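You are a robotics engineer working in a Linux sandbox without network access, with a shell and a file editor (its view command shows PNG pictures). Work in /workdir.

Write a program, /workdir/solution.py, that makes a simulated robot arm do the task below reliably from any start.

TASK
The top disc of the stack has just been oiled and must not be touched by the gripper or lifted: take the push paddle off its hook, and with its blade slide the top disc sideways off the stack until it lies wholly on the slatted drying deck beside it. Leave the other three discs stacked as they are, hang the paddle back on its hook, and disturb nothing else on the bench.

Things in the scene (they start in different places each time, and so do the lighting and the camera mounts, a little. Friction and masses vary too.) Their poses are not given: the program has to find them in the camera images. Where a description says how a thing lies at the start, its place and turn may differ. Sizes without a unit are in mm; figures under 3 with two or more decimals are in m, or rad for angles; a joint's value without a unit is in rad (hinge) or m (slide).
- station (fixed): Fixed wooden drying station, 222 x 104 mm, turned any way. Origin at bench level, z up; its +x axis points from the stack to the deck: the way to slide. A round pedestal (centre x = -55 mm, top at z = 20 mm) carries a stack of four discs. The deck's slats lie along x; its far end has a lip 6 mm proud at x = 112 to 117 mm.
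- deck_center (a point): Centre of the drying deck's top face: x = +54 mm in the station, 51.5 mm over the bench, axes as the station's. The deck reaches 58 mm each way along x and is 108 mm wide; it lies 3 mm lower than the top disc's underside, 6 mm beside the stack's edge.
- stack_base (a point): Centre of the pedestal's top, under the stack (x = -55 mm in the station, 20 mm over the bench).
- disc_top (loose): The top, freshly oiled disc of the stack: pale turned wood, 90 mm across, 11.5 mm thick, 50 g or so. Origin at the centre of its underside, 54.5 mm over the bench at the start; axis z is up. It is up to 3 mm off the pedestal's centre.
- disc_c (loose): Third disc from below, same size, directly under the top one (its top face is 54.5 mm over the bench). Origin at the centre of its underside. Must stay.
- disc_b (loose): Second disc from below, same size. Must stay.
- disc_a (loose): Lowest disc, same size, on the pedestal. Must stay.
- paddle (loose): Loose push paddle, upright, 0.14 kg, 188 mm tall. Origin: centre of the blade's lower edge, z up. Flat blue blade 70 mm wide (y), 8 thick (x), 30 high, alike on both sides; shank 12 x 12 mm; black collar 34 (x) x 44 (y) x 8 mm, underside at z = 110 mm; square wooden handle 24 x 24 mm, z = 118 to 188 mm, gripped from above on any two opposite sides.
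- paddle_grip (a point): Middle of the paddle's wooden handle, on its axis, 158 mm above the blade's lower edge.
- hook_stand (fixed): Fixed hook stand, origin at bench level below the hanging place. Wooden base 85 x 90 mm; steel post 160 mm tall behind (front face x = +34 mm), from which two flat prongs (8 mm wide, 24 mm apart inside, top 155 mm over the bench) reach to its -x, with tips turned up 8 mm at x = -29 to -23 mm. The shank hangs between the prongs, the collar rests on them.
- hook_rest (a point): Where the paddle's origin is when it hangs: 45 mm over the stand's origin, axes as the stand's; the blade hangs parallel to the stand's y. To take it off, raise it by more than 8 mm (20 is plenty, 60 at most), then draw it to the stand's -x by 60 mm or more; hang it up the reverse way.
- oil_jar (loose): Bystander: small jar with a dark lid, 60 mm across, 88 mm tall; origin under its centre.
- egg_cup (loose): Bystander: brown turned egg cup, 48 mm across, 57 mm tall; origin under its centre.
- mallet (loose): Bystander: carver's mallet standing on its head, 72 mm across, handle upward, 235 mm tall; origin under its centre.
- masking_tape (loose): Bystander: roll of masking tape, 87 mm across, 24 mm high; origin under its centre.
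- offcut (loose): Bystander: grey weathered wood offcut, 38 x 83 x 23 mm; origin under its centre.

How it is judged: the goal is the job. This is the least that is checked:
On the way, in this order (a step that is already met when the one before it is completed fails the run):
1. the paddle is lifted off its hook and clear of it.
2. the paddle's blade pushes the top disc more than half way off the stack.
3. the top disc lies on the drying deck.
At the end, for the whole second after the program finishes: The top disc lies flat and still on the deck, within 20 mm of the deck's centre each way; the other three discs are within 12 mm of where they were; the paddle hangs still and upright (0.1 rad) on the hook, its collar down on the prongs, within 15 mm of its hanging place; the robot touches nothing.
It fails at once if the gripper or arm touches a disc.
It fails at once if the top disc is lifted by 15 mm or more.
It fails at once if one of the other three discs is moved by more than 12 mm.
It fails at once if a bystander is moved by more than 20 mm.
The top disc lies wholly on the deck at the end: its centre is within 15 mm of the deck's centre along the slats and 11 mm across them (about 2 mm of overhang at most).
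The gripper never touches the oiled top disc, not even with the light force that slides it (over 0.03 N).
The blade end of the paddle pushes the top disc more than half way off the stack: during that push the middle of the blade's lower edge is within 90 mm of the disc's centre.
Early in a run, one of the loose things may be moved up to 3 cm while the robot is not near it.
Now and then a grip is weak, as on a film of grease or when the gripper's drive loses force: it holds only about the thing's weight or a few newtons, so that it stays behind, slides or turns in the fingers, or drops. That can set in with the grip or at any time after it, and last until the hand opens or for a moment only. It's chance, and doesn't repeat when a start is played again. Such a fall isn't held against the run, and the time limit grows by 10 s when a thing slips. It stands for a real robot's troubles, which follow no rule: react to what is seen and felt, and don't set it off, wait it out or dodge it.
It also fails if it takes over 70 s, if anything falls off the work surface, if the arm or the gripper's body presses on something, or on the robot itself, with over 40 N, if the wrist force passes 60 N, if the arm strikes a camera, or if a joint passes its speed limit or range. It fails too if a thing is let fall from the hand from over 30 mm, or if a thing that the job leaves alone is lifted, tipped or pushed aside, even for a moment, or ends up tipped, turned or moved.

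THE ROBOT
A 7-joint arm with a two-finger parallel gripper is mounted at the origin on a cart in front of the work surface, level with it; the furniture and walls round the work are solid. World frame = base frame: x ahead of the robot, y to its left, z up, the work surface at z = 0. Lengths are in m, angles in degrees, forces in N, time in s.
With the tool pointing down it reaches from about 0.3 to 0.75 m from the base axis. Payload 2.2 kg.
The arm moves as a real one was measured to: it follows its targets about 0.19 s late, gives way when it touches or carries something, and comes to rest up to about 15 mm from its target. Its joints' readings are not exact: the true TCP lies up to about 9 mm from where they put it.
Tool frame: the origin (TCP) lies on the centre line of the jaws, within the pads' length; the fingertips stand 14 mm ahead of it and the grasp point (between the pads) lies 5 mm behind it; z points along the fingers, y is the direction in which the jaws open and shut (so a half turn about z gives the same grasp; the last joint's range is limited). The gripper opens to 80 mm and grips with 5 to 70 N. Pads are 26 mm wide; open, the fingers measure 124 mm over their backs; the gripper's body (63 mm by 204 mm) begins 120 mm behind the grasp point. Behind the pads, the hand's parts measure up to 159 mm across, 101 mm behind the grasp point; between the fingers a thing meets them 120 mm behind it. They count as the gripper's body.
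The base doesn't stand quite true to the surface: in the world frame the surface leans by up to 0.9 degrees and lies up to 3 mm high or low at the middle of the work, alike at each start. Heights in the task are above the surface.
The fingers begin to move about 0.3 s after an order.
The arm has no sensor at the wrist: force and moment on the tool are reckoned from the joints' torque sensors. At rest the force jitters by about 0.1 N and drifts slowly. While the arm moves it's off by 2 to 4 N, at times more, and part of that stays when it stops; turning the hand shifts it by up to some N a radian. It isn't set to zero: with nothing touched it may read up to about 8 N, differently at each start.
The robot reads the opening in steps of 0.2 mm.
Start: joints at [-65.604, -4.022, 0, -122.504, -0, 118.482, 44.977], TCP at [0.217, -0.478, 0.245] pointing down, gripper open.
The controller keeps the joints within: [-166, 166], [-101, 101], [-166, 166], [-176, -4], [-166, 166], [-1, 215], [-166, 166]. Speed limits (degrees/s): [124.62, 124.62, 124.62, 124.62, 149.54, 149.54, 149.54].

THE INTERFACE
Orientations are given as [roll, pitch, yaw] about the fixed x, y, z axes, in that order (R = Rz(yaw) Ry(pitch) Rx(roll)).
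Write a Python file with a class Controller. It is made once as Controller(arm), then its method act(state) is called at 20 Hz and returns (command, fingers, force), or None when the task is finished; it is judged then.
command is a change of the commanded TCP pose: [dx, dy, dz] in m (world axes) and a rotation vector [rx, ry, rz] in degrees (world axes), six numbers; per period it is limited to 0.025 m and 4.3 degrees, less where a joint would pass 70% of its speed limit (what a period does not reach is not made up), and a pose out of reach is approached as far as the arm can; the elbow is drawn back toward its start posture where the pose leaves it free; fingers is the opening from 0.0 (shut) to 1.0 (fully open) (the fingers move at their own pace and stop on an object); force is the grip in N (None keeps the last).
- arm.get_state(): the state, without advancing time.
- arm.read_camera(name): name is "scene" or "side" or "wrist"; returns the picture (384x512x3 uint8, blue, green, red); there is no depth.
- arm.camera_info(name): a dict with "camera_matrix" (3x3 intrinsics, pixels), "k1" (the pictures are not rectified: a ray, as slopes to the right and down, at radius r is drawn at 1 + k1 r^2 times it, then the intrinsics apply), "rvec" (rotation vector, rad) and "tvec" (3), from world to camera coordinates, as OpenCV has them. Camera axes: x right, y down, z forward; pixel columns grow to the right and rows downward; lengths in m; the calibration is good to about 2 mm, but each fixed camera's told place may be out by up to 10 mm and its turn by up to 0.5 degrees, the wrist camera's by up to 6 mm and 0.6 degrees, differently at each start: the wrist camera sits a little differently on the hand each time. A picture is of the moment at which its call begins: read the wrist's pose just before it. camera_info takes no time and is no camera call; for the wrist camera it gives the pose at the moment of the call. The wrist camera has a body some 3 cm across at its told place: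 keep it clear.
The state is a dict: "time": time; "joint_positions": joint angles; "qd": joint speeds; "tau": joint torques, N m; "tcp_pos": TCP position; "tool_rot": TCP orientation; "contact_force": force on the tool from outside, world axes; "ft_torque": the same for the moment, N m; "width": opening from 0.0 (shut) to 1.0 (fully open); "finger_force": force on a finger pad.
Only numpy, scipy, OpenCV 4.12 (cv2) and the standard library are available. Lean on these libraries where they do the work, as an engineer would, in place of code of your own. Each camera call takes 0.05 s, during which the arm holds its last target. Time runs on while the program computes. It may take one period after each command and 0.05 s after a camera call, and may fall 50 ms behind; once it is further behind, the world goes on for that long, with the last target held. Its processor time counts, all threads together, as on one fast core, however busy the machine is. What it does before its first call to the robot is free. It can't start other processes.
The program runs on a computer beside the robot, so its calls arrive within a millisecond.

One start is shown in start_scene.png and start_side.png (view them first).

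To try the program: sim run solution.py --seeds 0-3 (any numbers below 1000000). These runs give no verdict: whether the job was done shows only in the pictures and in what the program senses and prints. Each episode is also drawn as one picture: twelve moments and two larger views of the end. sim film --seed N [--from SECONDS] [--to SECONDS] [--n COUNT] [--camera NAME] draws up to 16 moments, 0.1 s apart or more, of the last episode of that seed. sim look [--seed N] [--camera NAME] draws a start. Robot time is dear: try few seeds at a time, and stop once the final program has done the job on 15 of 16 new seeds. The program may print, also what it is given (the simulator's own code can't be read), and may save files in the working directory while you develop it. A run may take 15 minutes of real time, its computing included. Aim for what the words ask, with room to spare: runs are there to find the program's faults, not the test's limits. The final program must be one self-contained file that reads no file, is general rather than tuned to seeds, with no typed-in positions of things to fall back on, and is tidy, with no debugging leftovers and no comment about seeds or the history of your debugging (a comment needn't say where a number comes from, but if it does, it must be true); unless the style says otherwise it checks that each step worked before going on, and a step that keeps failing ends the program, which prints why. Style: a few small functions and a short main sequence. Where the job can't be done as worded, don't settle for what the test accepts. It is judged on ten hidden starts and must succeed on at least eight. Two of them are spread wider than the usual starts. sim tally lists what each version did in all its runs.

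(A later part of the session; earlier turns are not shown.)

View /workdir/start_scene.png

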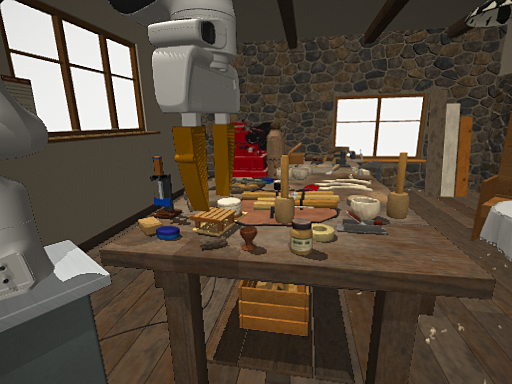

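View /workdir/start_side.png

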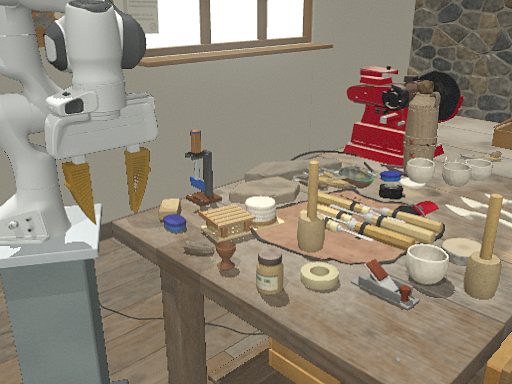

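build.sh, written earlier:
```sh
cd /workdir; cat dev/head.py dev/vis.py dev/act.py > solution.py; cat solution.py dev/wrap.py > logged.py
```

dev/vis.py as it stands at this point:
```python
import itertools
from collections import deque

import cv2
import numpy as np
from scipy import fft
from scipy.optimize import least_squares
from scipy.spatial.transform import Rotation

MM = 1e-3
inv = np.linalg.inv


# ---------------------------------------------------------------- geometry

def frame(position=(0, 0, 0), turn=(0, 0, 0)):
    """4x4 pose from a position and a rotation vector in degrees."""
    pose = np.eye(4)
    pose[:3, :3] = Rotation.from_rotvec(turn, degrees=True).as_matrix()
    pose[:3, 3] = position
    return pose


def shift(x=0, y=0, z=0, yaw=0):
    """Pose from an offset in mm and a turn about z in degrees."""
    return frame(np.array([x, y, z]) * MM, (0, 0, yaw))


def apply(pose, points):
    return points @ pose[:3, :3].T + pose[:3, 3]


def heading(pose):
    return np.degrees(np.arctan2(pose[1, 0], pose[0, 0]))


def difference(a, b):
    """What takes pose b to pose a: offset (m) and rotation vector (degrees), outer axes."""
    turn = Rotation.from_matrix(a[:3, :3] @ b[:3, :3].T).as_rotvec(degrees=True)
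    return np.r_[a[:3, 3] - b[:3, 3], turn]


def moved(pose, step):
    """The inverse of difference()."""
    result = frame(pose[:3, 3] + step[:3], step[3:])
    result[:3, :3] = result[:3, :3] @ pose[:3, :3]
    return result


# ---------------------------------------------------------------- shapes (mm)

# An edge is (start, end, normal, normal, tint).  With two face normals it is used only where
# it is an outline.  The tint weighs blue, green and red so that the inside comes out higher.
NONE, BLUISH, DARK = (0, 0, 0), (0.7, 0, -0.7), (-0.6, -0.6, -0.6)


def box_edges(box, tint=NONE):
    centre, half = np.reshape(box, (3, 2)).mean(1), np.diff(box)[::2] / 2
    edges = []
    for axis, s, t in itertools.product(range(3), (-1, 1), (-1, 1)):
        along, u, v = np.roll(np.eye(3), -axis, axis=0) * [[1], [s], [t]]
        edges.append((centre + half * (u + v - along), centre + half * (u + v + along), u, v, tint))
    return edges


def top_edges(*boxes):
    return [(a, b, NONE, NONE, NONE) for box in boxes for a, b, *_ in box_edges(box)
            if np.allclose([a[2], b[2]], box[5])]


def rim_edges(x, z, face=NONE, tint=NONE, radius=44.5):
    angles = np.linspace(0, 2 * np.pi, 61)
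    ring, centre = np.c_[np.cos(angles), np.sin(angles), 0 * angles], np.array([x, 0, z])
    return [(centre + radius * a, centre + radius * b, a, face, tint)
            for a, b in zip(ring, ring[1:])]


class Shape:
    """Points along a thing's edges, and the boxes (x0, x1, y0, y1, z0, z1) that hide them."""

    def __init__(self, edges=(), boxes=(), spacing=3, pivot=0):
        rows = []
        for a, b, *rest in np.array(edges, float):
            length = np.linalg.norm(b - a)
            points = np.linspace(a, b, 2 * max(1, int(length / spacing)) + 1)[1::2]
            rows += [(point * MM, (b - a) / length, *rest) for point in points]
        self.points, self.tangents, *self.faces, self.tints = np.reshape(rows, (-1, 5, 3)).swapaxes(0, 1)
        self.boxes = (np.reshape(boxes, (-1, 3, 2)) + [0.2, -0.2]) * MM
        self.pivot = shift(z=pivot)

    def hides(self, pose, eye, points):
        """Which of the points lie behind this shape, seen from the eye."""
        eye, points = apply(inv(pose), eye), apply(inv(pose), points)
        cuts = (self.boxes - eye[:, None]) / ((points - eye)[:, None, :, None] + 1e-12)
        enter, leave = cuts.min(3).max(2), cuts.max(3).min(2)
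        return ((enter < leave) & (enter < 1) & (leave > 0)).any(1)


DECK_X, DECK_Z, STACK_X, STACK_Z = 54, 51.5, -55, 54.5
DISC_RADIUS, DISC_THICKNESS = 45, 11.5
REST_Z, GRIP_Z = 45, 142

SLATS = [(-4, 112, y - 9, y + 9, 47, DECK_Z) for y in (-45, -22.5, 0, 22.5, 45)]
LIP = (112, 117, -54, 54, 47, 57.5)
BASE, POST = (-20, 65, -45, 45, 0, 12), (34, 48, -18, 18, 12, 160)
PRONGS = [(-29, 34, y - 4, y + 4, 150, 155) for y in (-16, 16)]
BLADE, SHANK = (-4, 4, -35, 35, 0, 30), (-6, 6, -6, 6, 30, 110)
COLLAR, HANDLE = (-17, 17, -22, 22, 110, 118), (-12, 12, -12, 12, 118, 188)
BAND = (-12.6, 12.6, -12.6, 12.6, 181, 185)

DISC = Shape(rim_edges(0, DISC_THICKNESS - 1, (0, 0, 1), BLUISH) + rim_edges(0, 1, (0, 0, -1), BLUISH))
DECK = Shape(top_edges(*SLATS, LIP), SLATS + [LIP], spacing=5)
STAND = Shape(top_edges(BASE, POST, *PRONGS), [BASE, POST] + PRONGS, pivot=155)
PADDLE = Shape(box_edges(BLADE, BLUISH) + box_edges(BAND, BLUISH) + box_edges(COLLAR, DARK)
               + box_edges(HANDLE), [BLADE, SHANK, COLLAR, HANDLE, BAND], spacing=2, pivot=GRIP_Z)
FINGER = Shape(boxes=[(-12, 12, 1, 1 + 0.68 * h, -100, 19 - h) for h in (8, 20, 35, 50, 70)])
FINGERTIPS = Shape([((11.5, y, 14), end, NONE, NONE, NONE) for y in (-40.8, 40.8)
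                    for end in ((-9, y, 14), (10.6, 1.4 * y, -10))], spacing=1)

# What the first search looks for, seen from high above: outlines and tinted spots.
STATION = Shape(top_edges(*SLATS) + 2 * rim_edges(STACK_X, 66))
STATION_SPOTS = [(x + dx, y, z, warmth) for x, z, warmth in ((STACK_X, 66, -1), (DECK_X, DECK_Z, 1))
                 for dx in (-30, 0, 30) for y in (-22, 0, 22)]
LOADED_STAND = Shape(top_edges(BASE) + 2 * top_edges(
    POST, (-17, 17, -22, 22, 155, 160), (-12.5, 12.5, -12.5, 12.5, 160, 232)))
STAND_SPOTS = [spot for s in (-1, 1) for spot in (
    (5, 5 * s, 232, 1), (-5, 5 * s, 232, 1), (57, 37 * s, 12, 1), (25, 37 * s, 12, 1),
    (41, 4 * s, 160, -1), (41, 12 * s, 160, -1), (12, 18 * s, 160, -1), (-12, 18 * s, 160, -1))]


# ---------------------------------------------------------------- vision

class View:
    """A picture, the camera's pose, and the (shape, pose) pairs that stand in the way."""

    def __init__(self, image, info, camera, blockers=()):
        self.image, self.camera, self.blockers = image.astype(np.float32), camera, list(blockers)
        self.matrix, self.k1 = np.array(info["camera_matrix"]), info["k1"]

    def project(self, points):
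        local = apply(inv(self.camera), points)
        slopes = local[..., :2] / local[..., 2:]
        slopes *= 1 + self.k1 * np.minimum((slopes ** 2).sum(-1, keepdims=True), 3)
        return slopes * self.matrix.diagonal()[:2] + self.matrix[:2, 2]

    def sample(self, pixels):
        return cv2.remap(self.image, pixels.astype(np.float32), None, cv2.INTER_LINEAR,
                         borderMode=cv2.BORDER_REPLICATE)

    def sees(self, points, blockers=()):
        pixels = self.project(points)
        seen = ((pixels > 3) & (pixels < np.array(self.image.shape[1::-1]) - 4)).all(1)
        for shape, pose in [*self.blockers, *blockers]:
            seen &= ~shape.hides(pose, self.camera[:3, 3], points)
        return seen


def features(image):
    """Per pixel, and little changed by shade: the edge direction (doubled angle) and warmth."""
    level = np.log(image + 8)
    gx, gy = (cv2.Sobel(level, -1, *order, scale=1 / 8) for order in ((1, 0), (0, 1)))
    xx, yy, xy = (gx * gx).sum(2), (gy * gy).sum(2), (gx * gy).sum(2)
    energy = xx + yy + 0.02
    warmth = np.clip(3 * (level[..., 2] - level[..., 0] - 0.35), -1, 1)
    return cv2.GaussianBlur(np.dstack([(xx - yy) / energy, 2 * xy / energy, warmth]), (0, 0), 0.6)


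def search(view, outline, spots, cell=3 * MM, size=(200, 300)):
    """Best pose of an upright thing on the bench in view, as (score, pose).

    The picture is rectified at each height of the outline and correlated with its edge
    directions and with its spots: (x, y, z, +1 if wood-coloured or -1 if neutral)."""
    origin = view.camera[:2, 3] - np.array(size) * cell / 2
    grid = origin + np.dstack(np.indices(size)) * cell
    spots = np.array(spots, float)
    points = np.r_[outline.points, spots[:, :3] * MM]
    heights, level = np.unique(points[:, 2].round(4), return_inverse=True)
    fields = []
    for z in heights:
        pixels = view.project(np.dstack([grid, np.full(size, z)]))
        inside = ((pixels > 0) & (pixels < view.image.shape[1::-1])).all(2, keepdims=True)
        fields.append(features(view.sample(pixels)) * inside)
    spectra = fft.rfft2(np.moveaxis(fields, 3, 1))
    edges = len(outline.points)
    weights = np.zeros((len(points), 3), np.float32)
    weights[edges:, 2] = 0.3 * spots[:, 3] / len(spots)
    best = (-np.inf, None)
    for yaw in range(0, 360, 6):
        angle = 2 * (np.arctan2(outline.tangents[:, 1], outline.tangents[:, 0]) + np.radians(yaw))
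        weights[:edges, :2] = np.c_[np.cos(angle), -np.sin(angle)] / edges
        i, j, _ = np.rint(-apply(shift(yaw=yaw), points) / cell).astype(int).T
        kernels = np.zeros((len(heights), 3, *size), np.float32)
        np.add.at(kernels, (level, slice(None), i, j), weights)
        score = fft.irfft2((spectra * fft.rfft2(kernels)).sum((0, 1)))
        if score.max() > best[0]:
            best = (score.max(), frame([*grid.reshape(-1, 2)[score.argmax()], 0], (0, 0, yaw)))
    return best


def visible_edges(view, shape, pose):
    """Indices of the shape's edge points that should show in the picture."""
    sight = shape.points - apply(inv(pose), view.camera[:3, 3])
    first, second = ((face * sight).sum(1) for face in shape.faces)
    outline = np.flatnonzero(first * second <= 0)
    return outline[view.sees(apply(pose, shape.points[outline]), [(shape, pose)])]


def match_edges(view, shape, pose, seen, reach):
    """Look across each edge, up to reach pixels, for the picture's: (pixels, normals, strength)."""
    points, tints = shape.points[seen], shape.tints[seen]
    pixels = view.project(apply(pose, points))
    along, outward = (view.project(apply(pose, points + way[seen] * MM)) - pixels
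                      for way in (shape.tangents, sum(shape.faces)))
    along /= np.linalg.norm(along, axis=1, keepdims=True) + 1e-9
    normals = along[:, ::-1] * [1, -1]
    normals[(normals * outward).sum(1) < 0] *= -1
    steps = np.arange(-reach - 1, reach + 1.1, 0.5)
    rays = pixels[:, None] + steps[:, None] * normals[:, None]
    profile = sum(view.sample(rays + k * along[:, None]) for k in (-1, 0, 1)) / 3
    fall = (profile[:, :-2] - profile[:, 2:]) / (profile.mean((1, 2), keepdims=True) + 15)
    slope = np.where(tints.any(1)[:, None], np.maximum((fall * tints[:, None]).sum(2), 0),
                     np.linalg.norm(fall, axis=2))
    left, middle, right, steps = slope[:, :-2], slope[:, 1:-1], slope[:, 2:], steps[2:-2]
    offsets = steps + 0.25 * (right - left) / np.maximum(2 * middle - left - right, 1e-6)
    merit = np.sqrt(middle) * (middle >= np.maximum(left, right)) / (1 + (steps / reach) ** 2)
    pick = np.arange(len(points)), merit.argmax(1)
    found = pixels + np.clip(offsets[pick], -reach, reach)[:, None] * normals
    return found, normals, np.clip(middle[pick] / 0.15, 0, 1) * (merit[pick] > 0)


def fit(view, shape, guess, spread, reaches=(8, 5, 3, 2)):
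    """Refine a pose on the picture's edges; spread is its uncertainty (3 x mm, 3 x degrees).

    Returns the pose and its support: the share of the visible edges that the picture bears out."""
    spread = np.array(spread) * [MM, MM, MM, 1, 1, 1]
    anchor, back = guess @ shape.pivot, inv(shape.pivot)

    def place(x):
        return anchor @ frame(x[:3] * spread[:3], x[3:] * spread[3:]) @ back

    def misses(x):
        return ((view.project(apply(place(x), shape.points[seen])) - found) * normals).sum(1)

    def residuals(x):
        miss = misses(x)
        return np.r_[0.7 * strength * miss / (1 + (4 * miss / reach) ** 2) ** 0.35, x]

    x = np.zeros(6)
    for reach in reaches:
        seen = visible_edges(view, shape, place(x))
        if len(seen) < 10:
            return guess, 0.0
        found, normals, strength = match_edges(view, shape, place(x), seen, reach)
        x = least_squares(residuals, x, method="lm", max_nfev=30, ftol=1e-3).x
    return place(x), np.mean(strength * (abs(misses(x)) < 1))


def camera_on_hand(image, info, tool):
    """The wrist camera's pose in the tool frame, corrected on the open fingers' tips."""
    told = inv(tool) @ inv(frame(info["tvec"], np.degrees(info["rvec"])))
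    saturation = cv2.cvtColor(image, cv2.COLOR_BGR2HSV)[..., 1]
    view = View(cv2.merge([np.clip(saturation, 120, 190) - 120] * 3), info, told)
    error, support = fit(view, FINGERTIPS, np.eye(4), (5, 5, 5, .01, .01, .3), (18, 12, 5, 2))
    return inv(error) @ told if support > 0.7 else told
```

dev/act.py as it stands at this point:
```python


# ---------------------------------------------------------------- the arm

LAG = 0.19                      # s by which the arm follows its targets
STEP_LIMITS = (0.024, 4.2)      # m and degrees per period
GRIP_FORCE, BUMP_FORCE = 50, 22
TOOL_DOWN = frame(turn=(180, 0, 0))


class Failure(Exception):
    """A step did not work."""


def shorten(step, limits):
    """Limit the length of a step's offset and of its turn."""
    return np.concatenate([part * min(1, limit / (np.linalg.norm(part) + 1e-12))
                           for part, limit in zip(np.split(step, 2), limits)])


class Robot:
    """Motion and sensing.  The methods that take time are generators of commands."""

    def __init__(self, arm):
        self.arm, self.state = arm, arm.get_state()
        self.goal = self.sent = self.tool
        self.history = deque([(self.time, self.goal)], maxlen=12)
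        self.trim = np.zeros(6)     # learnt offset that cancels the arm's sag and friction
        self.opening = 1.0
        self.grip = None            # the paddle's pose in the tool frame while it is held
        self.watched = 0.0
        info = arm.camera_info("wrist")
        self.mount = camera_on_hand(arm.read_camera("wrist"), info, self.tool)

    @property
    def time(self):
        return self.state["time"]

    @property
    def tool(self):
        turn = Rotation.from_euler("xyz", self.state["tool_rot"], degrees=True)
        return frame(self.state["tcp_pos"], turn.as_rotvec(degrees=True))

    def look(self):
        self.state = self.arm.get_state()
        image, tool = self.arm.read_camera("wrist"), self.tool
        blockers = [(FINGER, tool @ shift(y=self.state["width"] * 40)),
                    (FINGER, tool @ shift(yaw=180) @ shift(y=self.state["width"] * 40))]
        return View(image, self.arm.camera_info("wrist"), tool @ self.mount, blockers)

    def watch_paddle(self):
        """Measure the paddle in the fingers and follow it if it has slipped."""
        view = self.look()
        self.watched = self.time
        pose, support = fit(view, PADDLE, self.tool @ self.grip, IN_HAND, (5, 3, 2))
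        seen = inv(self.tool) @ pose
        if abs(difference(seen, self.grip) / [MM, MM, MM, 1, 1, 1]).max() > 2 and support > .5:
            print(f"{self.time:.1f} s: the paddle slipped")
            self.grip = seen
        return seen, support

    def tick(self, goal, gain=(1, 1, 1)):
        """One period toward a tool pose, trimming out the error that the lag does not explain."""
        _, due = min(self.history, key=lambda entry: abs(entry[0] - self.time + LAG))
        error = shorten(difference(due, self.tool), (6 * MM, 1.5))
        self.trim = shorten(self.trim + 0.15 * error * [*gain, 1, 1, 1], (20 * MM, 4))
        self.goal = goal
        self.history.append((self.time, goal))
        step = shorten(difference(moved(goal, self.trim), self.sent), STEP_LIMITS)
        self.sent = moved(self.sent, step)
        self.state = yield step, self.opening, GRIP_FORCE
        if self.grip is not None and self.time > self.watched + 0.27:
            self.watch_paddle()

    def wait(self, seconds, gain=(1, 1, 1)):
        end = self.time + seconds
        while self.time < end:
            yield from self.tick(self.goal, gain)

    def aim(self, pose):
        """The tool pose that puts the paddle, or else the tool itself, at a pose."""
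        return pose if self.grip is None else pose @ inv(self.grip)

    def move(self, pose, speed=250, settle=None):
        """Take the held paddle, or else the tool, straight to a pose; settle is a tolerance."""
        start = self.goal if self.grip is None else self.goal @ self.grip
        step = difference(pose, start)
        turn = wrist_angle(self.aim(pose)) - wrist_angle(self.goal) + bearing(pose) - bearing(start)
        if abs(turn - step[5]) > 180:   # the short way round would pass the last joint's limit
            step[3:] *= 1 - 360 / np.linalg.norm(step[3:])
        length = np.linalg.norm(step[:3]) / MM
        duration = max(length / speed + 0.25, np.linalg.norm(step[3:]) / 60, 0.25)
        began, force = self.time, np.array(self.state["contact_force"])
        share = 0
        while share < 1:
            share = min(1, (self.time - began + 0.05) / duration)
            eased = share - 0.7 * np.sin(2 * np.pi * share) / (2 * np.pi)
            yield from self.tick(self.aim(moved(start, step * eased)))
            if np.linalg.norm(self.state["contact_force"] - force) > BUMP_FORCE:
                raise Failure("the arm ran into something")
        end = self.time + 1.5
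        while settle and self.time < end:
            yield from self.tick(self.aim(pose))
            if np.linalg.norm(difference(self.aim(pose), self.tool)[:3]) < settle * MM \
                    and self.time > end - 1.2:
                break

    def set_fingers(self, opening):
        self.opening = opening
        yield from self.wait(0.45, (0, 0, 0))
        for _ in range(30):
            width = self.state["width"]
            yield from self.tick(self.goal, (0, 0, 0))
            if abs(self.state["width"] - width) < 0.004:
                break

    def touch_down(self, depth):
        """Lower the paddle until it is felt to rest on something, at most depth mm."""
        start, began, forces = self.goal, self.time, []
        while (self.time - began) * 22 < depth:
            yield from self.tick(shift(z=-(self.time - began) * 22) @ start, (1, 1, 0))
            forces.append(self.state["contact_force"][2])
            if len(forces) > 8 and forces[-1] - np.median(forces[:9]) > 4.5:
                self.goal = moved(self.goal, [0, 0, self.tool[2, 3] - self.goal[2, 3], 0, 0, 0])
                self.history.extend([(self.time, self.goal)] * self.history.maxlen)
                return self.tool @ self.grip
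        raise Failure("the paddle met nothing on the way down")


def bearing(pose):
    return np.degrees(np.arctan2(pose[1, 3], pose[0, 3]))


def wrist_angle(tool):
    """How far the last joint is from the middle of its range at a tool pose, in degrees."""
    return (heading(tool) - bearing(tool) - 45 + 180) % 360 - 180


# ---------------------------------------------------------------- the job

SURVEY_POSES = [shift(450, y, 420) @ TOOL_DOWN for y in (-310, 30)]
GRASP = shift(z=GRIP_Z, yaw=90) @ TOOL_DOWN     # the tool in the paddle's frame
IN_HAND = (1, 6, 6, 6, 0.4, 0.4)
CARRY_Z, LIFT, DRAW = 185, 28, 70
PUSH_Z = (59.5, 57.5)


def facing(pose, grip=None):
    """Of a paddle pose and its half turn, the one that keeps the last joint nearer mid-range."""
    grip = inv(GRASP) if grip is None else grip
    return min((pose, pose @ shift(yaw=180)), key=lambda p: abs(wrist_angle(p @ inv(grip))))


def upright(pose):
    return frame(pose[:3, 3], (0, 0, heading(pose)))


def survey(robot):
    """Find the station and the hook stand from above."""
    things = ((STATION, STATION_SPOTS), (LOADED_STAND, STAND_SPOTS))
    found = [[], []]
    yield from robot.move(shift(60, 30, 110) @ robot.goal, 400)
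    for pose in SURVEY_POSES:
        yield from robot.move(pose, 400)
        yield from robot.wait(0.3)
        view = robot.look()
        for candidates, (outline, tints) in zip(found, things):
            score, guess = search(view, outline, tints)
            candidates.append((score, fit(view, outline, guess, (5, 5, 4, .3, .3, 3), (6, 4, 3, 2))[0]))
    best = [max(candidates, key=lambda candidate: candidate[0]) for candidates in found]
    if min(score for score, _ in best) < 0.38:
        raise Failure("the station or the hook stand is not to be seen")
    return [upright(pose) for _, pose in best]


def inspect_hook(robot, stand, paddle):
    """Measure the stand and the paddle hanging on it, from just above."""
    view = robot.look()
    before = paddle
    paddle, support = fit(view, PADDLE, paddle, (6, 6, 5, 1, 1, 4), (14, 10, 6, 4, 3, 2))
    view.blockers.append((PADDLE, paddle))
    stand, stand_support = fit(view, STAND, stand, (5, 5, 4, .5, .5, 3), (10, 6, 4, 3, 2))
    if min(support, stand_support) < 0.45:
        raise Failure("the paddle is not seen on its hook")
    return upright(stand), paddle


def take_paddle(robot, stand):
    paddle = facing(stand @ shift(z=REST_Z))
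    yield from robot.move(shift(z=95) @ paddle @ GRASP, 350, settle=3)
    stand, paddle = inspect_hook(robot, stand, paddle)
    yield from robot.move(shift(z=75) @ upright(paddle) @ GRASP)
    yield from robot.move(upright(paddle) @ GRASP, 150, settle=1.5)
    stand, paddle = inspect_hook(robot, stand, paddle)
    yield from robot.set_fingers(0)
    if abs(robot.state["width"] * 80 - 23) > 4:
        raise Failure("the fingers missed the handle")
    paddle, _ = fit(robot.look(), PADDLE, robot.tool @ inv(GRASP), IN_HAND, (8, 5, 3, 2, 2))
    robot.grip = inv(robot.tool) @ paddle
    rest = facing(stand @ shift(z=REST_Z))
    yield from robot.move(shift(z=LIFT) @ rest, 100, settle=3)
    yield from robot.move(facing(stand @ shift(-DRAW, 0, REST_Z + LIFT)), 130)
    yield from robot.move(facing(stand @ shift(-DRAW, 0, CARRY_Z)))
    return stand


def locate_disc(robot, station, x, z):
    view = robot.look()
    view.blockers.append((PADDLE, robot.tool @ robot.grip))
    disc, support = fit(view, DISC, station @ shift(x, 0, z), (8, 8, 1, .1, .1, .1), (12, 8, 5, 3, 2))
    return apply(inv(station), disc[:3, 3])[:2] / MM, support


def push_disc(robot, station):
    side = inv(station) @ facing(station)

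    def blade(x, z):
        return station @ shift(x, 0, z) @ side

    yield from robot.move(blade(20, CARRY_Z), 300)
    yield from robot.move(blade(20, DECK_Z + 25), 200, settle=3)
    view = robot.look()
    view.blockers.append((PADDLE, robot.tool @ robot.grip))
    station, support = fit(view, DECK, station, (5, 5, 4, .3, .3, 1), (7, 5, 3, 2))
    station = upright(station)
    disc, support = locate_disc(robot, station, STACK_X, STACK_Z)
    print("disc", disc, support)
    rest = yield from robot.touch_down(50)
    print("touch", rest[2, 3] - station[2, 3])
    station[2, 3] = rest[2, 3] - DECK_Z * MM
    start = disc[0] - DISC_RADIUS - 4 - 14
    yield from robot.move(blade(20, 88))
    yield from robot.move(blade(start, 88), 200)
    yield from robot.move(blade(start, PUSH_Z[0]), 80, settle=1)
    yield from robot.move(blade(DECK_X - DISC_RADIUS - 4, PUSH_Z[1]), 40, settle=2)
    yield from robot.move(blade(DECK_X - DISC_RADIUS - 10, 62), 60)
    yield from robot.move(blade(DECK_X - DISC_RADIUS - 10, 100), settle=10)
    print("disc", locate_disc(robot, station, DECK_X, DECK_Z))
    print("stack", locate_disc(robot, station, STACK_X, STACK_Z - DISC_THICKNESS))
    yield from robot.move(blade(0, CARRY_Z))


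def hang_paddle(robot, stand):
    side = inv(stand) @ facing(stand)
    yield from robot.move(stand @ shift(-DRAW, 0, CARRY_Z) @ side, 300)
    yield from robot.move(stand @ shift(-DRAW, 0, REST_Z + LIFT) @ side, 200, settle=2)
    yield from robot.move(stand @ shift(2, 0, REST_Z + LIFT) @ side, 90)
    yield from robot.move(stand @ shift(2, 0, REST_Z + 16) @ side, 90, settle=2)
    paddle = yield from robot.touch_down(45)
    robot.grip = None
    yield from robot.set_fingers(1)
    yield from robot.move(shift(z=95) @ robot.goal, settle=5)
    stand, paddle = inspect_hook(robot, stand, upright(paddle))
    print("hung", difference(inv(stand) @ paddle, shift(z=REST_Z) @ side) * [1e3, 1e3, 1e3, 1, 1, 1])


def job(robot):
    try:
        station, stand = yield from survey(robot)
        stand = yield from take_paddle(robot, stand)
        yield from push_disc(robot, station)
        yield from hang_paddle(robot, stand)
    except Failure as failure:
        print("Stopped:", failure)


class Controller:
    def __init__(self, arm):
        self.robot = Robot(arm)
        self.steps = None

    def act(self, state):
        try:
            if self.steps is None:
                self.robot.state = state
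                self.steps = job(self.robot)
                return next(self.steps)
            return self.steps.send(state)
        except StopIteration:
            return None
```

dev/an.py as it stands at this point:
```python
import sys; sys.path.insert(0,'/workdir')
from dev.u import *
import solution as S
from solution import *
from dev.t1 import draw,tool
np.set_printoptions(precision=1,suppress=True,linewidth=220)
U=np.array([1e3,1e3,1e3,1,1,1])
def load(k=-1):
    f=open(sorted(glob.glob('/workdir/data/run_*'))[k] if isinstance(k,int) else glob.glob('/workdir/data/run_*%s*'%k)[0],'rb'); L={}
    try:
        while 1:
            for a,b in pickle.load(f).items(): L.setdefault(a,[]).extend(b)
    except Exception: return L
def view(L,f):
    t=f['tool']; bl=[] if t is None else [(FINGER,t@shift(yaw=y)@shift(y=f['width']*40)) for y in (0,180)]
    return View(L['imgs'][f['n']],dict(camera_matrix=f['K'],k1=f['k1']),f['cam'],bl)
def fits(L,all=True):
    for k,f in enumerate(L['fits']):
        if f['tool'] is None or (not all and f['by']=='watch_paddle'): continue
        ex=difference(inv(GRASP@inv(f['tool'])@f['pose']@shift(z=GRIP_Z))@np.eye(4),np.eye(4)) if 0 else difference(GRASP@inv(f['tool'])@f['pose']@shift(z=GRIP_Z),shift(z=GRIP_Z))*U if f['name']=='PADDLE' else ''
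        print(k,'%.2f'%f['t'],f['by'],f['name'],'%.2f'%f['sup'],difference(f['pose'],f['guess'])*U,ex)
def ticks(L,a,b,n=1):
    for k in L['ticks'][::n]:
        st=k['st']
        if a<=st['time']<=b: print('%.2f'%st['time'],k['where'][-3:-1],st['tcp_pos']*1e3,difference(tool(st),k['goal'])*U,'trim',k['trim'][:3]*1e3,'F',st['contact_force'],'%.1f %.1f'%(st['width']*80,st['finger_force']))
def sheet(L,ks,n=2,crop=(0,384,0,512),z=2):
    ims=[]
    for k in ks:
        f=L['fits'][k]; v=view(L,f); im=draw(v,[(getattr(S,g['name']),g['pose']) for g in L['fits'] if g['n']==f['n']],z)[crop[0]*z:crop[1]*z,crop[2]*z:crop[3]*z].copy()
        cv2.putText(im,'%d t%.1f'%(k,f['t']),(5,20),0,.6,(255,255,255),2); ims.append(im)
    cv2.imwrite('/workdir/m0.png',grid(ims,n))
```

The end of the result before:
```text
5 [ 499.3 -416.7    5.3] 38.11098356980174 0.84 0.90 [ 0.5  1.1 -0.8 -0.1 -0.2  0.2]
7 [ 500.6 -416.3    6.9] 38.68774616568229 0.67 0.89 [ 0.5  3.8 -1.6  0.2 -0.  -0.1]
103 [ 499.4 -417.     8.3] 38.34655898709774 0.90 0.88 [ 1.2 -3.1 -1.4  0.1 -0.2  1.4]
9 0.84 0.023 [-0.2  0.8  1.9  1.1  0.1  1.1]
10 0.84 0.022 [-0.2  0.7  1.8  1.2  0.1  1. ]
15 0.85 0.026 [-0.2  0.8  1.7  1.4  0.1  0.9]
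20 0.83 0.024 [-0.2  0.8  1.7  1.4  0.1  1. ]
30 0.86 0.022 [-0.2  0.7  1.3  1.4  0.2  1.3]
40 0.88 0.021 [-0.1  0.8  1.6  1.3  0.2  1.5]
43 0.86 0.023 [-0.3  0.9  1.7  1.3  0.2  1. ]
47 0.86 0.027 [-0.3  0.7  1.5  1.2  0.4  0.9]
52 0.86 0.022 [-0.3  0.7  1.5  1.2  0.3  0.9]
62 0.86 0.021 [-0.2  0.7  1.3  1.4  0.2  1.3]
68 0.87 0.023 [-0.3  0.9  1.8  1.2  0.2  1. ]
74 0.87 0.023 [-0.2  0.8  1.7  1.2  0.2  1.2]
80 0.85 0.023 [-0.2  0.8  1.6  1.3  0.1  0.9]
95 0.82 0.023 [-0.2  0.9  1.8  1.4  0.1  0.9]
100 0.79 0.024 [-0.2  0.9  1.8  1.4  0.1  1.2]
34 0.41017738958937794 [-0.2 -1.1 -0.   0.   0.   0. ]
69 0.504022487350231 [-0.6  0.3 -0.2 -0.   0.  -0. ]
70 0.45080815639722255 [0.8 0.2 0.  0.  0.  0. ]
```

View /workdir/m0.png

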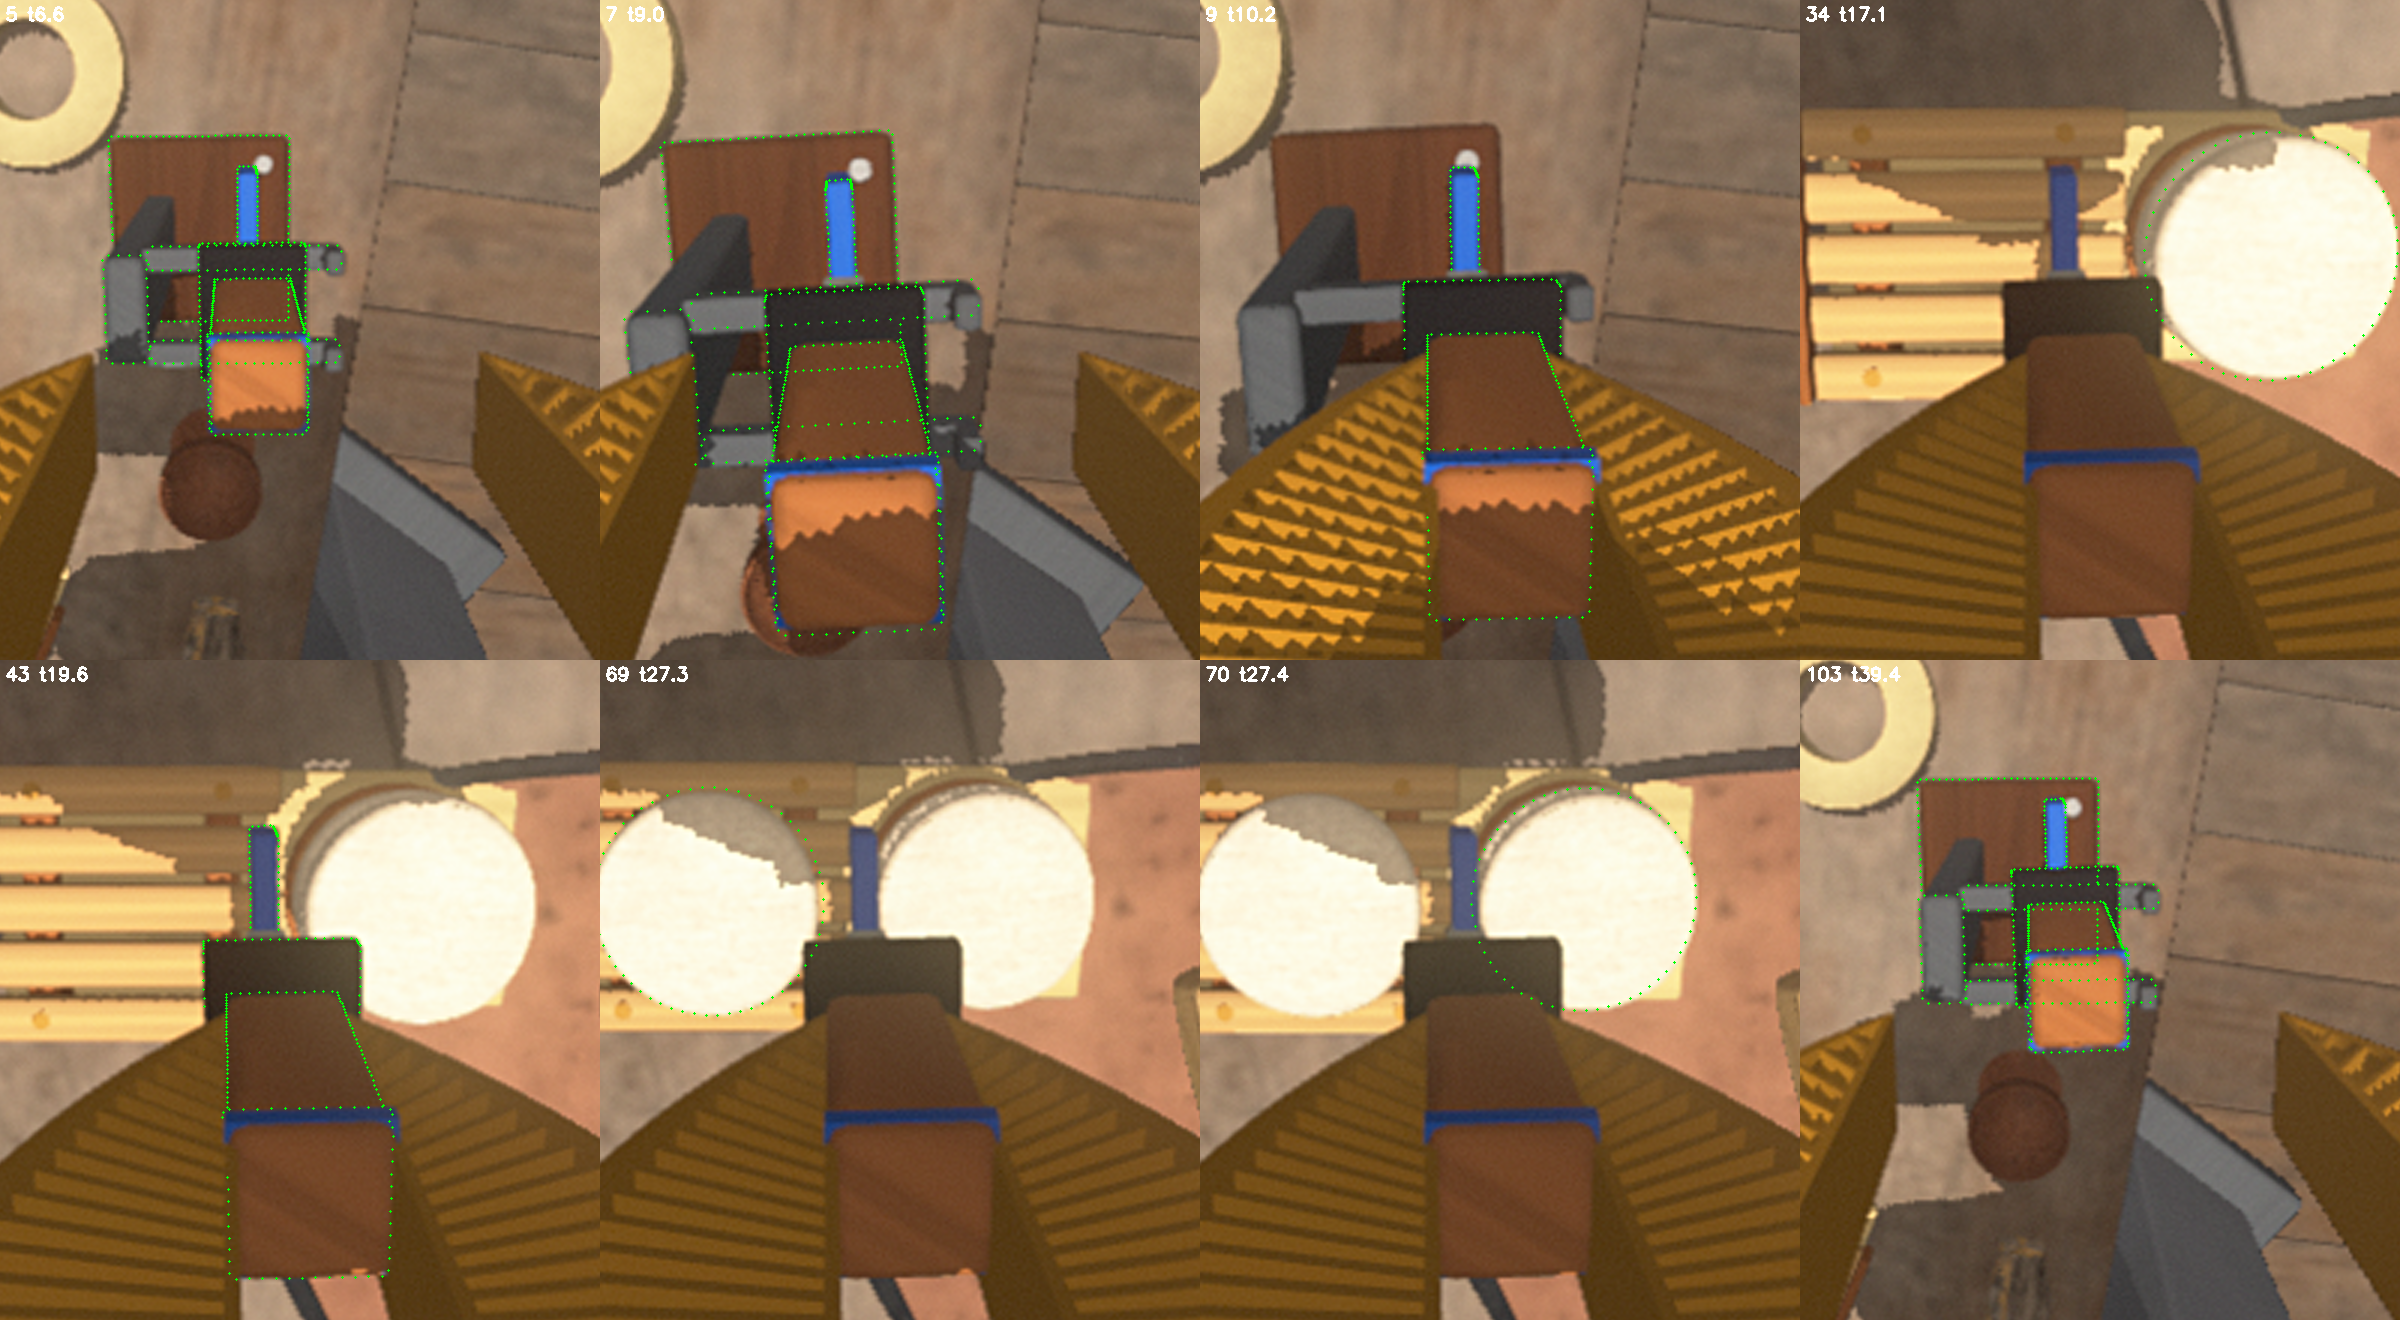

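```bash
cd /workdir; OMP_NUM_THREADS=1 python3 -c "
from dev.an import *
L=load()
for r in (42,43,44,45):
 D=Shape(rim_edges(0,11,NONE,(.9,0,-.35),r))
 for k in (34,69,70):
  f=L['fits'][k]; v=view(L,f); v.blockers.append((PADDLE,f['tool']@inv(GRASP))); p,s=fit(v,D,f['guess']@shift(z=3),(8,8,.1,.1,.1,.1),(12,8,5,3,2)); print(r,k,s,difference(inv(f['guess'])@p,np.eye(4))*U)
"
python3 - <<'E'
s=open('dev/vis.py').read()
a=s.index('def rim_edges'); b=s.index('class Shape')
s=s[:a]+'''def rim_edges(x, z, radius=43.5):
    """The edge of a disc's top face, inside its rounded side."""
    angles = np.linspace(0, 2 * np.pi, 61)
    ring, centre = np.c_[np.cos(angles), np.sin(angles), 0 * angles], np.array([x, 0, z])
    return [(centre + radius * a, centre + radius * b, a, NONE, PALE) for a, b in zip(ring, ring[1:])]


'''+s[b:]
s=s.replace("NONE, BLUISH, DARK = (0, 0, 0), (0.7, 0, -0.7), (-0.6, -0.6, -0.6)","NONE, BLUISH, PALE, DARK = (0, 0, 0), (0.7, 0, -0.7), (0.9, 0, -0.35), (-0.6, -0.6, -0.6)")
s=s.replace("rim_edges(0, DISC_THICKNESS - 1, (0, 0, 1), BLUISH) + rim_edges(0, 1, (0, 0, -1), BLUISH)","rim_edges(0, DISC_THICKNESS)")
open('dev/vis.py','w').write(s)
s=open('dev/act.py').read()
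a=s.index('def inspect_hook'); b=s.index('    yield from robot.set_fingers(0)')
s=s[:a]+'''def inspect_hook(robot, stand):
    """Measure the stand and the paddle hanging on it, from just above."""
    view = robot.look()
    stand, stand_support = fit(view.behind(PADDLE, stand @ shift(z=REST_Z)), STAND, stand,
                               (5, 5, 4, .5, .5, 3), (12, 8, 5, 3, 2))
    paddle, support = fit(view.behind(STAND, stand), PADDLE, stand @ shift(z=REST_Z),
                          (6, 4, 2, 1, 1, 3), (12, 8, 5, 3, 2))
    if min(support, stand_support) < 0.45:
        raise Failure("the paddle is not seen on its hook")
    return upright(stand), paddle


def take_paddle(robot, stand):
    yield from robot.move(facing(stand @ shift(z=REST_Z + 85)) @ GRASP, 350, settle=4)
    stand, paddle = inspect_hook(robot, stand)
    yield from robot.move(facing(upright(paddle)) @ GRASP, 130, settle=1.5)
'''+s[b:]
s=s.replace("inspect_hook(robot, stand, upright(paddle))","inspect_hook(robot, stand)")
s=s.replace("IN_HAND = (1, 6, 6, 6, 0.4, 0.4)","IN_HAND = (1, 6, 6, 6, 1, 1)")
s=s.replace("abs(difference(seen, self.grip) / [MM, MM, MM, 1, 1, 1]).max() > 2 and","abs(difference(seen, self.grip) / [4 * MM, 4 * MM, 1.5 * MM, 2, 2, 2]).max() > 1 and")
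open('dev/act.py','w').write(s)
s=open('dev/vis.py').read()
s=s.replace('''    def project(''','''    def behind(self, shape, pose):
        """The same view with one more thing in the way."""
        view = copy.copy(self)
        view.blockers = self.blockers + [(shape, pose)]
        return view

    def project(''').replace("import itertools","import copy\nimport itertools")
open('dev/vis.py','w').write(s)
E
cat >> dev/an.py <<'E'
def summary(L):
    W=[f for f in L['fits'] if f['by']=='watch_paddle']
    fits(L,False)
    if W:
        E=np.array([difference(GRASP@inv(f['tool'])@f['pose']@shift(z=GRIP_Z),shift(z=GRIP_Z))*U for f in W])
        print('  watch range',np.ptp(E,axis=0),'minsup %.2f'%min(f['sup'] for f in W),'ff',min(k['st']['finger_force'] for k in L['ticks'] if k['grip'] is not None))
E
sh dev/build.sh; time sim run logged.py --seeds 2-5; python3 -c "
from dev.an import *
for k in range(-4,0): summary(load(k))"
```

```text
42 34 0.7202324773081477 [-1.6 -0.8  3.   0.  -0.  -0. ]
42 69 0.5463094400966334 [ 0.7  0.8  3.   0.  -0.   0. ]
42 70 0.7480141164970776 [-1.   1.4  3.   0.   0.   0. ]
43 34 0.6230266726507391 [-0.7 -1.4  3.   0.  -0.   0. ]
43 69 0.8390677405815931 [-0.3  0.3  3.   0.  -0.   0. ]
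43 70 0.6244622184859342 [-0.2  1.2  3.  -0.  -0.   0. ]
44 34 0.48339023901648653 [ 0.7 -1.5  3.   0.   0.   0. ]
44 69 0.5969893539032695 [-0.9 -0.4  3.  -0.   0.  -0. ]
44 70 0.5656653608307387 [ 2.1 -1.6  3.   0.   0.  -0. ]
45 34 0.4094122505097678 [ 1.9 -1.2  3.   0.   0.   0. ]
45 69 0.45405045177101094 [-1.5 -1.6  3.   0.  -0.   0. ]
45 70 0.7081950410005687 [ 2.3 -0.6  3.   0.   0.  -0. ]
seed 2: ran (36.7 s, 0.7 s of it while the program computed)
  peaks (forces smoothed over 0.04 s; joint_speed as a share of its limit): {'wrist_N': 4.74, 'joint_speed': 0.55}
  printed:
    data/run_1799214322692.pkl
    14.9 s: the paddle slipped
    disc [-53.52   1.49] 0.5768161528278142
    touch 0.047559163504423796
    disc (array([55.94, -0.09]), np.float64(0.9407423970241768))
    stack (array([-56.09,   0.13]), np.float64(0.6301892371869448))
    hung [   1.37   -1.86   -0.81   -1.06   -0.4  -179.23]
seed 3: ran (37.95 s, 0.7 s of it while the program computed)
  peaks (forces smoothed over 0.04 s; joint_speed as a share of its limit): {'wrist_N': 4.89, 'joint_speed': 0.54}
  printed:
    data/run_1799214322773.pkl
    disc [-55.     0.69] 0.496020559769224
    touch 0.04685723797219115
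    disc (array([54.51,  1.08]), np.float64(0.761352180561176))
    stack (array([-56.41,  -0.1 ]), np.float64(0.399570626750776))
    hung [ 5.8  -1.42  0.2  -0.62 -0.85  0.53]
seed 4: ran (37.75 s, 0.8 s of it while the program computed)
  peaks (forces smoothed over 0.04 s; joint_speed as a share of its limit): {'wrist_N': 3.86, 'joint_speed': 0.54}
  printed:
    data/run_1799214322764.pkl
    disc [-51.94   1.75] 0.5733775512270061
    touch 0.04833473035453795
    disc (array([55.97, -1.41]), np.float64(0.9340658433185044))
    stack (array([-54.74,   1.27]), np.float64(0.7467460854843792))
    hung [ 4.58 -1.54 -0.16 -0.5  -0.91  0.06]
seed 5: ran (38.21 s, 0.76 s of it while the program computed)
  peaks (forces smoothed over 0.04 s; joint_speed as a share of its limit): {'wrist_N': 5.06, 'joint_speed': 0.59}
  printed:
    data/run_1799214323073.pkl
    13.5 s: the paddle slipped
    disc [-54.03   6.46] 0.5331033510731585
    touch 0.04403622465949874
    disc (array([56.68,  4.4 ]), np.float64(0.8688645982345204))
    stack (array([-54.45,   5.69]), np.float64(0.7792517648884043))
    hung [ 4.38 -0.82  0.63 -0.47 -0.76 -0.47]
seed 2 drawn, picture: /workdir/pics/film_16_2.png
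seed 3 drawn, picture: /workdir/pics/film_16_3.png
seed 4 drawn, picture: /workdir/pics/film_16_4.png
seed 5 drawn, picture: /workdir/pics/film_16_5.png
4 run
1 2.05 survey STATION 0.90 [ 0.6  2.3 -2.9 -0.1  0.1  0.8] 
2 2.05 survey LOADED_STAND 0.80 [ 1.3 -1.3  1.4 -0.2  0.1  3.1] 
3 3.46 survey STATION 0.88 [-1.  -0.1  3.7 -0.2  0.1  0.9] 
4 3.46 survey LOADED_STAND 0.41 [ 1.4 -1.2  0.5  0.  -0.   0.9] 
5 6.73 inspect_hook STAND 0.75 [ 2.9  4.3  4.9 -0.8  0.3  0.5] 
6 6.73 inspect_hook PADDLE 0.83 [-0.5  3.  -0.7  0.1 -0.2 -0.4] [ -4.6  -9.7 -81.   -0.5  -2.  180. ]
7 9.99 take_paddle PADDLE 0.84 [-1.  -0.2 -2.2 -1.6 -0.1  0.2] [-0.1 -4.  -2.3  1.5 -0.5  0.2]
30 16.49 push_disc DECK 0.84 [ 1.9  2.5  5.6 -0.   0.   0.3] 
31 16.54 locate_disc DISC 0.58 [ 0.8 -1.9 -0.2 -0.  -0.  -0. ] 
64 26.19 locate_disc DISC 0.94 [-0.8 -1.7  0.3 -0.   0.   0. ] 
65 26.24 locate_disc DISC 0.63 [ 0.5  1.  -0.1 -0.  -0.  -0. ] 
89 35.29 inspect_hook STAND 0.79 [-0.6 -0.4  1.8 -0.8  0.3 -0.2] 
90 35.29 inspect_hook PADDLE 0.84 [ 1.7 -1.9 -0.8  0.3  0.3  0.8] [  -1.2    0.8  -99.9    1.3    3.6 -179.5]
  watch range [0.3 0.7 4.5 0.6 0.4 0.3] minsup 0.79 ff 14.668384194374084
1 2.05 survey STATION 0.90 [-1.3  2.  -5.4 -0.1  0.1  2.6] 
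2 2.05 survey LOADED_STAND 0.77 [ 0.3 -2.6  3.7 -0.1 -0.1  0.2] 
3 3.48 survey STATION 0.93 [ 1.1 -0.4  2.7 -0.  -0.  -3. ] 
4 3.48 survey LOADED_STAND 0.81 [-0.1 -0.5  1.3 -0.5 -0.2 -0.2] 
5 5.40 inspect_hook STAND 0.91 [ 2.3  1.7 -1.1 -0.4 -0.3  0.5] 
6 5.40 inspect_hook PADDLE 0.91 [-0.2 -1.4 -0.1 -0.7 -0.2  0.3] [ -1.2  -0.1 -84.   -0.7  -1.2  -1.3]
7 8.75 take_paddle PADDLE 0.80 [ 1.   1.7 -2.9 -0.2  0.   0.3] [-0.1  2.3 -2.9 -0.2 -0.   0.3]
29 15.10 push_disc DECK 0.78 [ 2.9  6.3  0.6 -0.   0.   0.1] 
30 15.15 locate_disc DISC 0.57 [ 0.2 -3.5  0.1  0.   0.  -0. ] 
65 25.35 locate_disc DISC 0.93 [-2.1 -1.1  0.1 -0.   0.  -0. ] 
66 25.40 locate_disc DISC 0.75 [ 1.  -0.8  0.1  0.  -0.   0. ] 
95 36.35 inspect_hook STAND 0.87 [ 0.2 -0.2 -0.5 -0.3 -0.3  0.3] 
96 36.35 inspect_hook PADDLE 0.89 [ 3.5 -3.8 -0.2 -0.6 -0.2  0.1] [   2.1    2.6 -100.6   -0.5   -1.2    0.5]
  watch range [0.2 0.4 1.7 0.5 0.2 0.3] minsup 0.71 ff 49.99405846906484
1 2.05 survey STATION 0.95 [-2.3 -0.9  2.3  0.1 -0.1 -2.9] 
2 2.05 survey LOADED_STAND 0.75 [ 0.1 -5.1  3.1 -0.  -0.3  2. ] 
3 3.47 survey STATION 0.93 [-4.1  1.1  5.1  0.  -0.1 -2.7] 
4 3.47 survey LOADED_STAND 0.85 [ 0.6 -0.   1.9 -0.3 -0.2  2. ] 
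5 5.19 inspect_hook STAND 0.78 [ 2.  -0.7 -1.9 -0.4 -0.2  0.7] 
6 5.19 inspect_hook PADDLE 0.87 [ 0.2 -1.1 -0.2 -0.4 -0.2  0.4] [  3.6   0.1 -83.8  -1.5  -1.1  -0.8]
7 8.49 take_paddle PADDLE 0.83 [ 0.2  2.1 -1.8 -0.2  0.2 -0.2] [-0.   2.8 -1.8 -0.3  0.2 -0.2]
30 15.09 push_disc DECK 0.67 [ 4.3  5.1 -0.  -0.   0.   0.2] 
31 15.14 locate_disc DISC 0.50 [-0.6  0.3 -0.  -0.   0.   0. ] 
67 25.54 locate_disc DISC 0.76 [-0.7  0.9  0.3  0.   0.  -0. ] 
68 25.59 locate_disc DISC 0.40 [-0.5 -1.3  0.1  0.   0.   0. ] 
97 36.54 inspect_hook STAND 0.78 [ 0.1 -0.2 -1.1 -0.3 -0.1  0. ] 
98 36.54 inspect_hook PADDLE 0.87 [ 5.3 -3.1  0.2 -0.5 -0.5  0.5] [  3.3   2.9 -99.7  -0.8  -0.9   0.4]
  watch range [0.2 0.3 0.9 0.3 0.1 0.3] minsup 0.78 ff 49.98755645152414
1 2.05 survey STATION 0.85 [-1.1  1.4  4.1 -0.  -0.1 -1. ] 
2 2.05 survey LOADED_STAND 0.73 [ 0.2 -3.4  5.8 -0.4 -0.1  0.1] 
3 3.47 survey STATION 0.93 [-0.4  3.1  6.6 -0.2 -0.1 -1.8] 
4 3.47 survey LOADED_STAND 0.82 [ 0.7 -1.3  0.4 -0.2 -0.4  0.1] 
5 5.21 inspect_hook STAND 0.90 [ 1.1  6.4 -4.1 -0.4 -0.3  0.2] 
6 5.21 inspect_hook PADDLE 0.83 [-0.3 -1.5 -0.2 -0.6 -0.1  0.1] [ -2.9   2.7 -87.2  -0.9  -1.4  -1.2]
7 8.61 take_paddle PADDLE 0.90 [ 1.6  1.5 -4.2  0.  -0.2 -0. ] [-0.   1.8 -4.2  0.1 -0.2 -0. ]
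31 15.41 push_disc DECK 0.66 [-0.1  2.5  0.6 -0.   0.   0.4] 
32 15.46 locate_disc DISC 0.53 [ 5.1  4.   0.1 -0.   0.  -0. ] 
69 26.16 locate_disc DISC 0.87 [ 5.   1.4  0.2 -0.   0.  -0. ] 
70 26.21 locate_disc DISC 0.78 [ 4.3  3.8  0.2 -0.   0.   0. ] 
98 36.81 inspect_hook STAND 0.92 [ 0.8 -0.3 -1.9 -0.3 -0.5  0.1] 
99 36.81 inspect_hook PADDLE 0.76 [ 3.5 -3.4  0.6 -0.5  0.1 -0.5] [   3.     3.3 -101.3    0.1   -0.9   -0.3]
  watch range [0.3 0.7 2.3 0.3 0.4 0.3] minsup 0.76 ff 49.99191792594502

real	1m33.591s
user	0m0.026s
sys	0m0.004s
```

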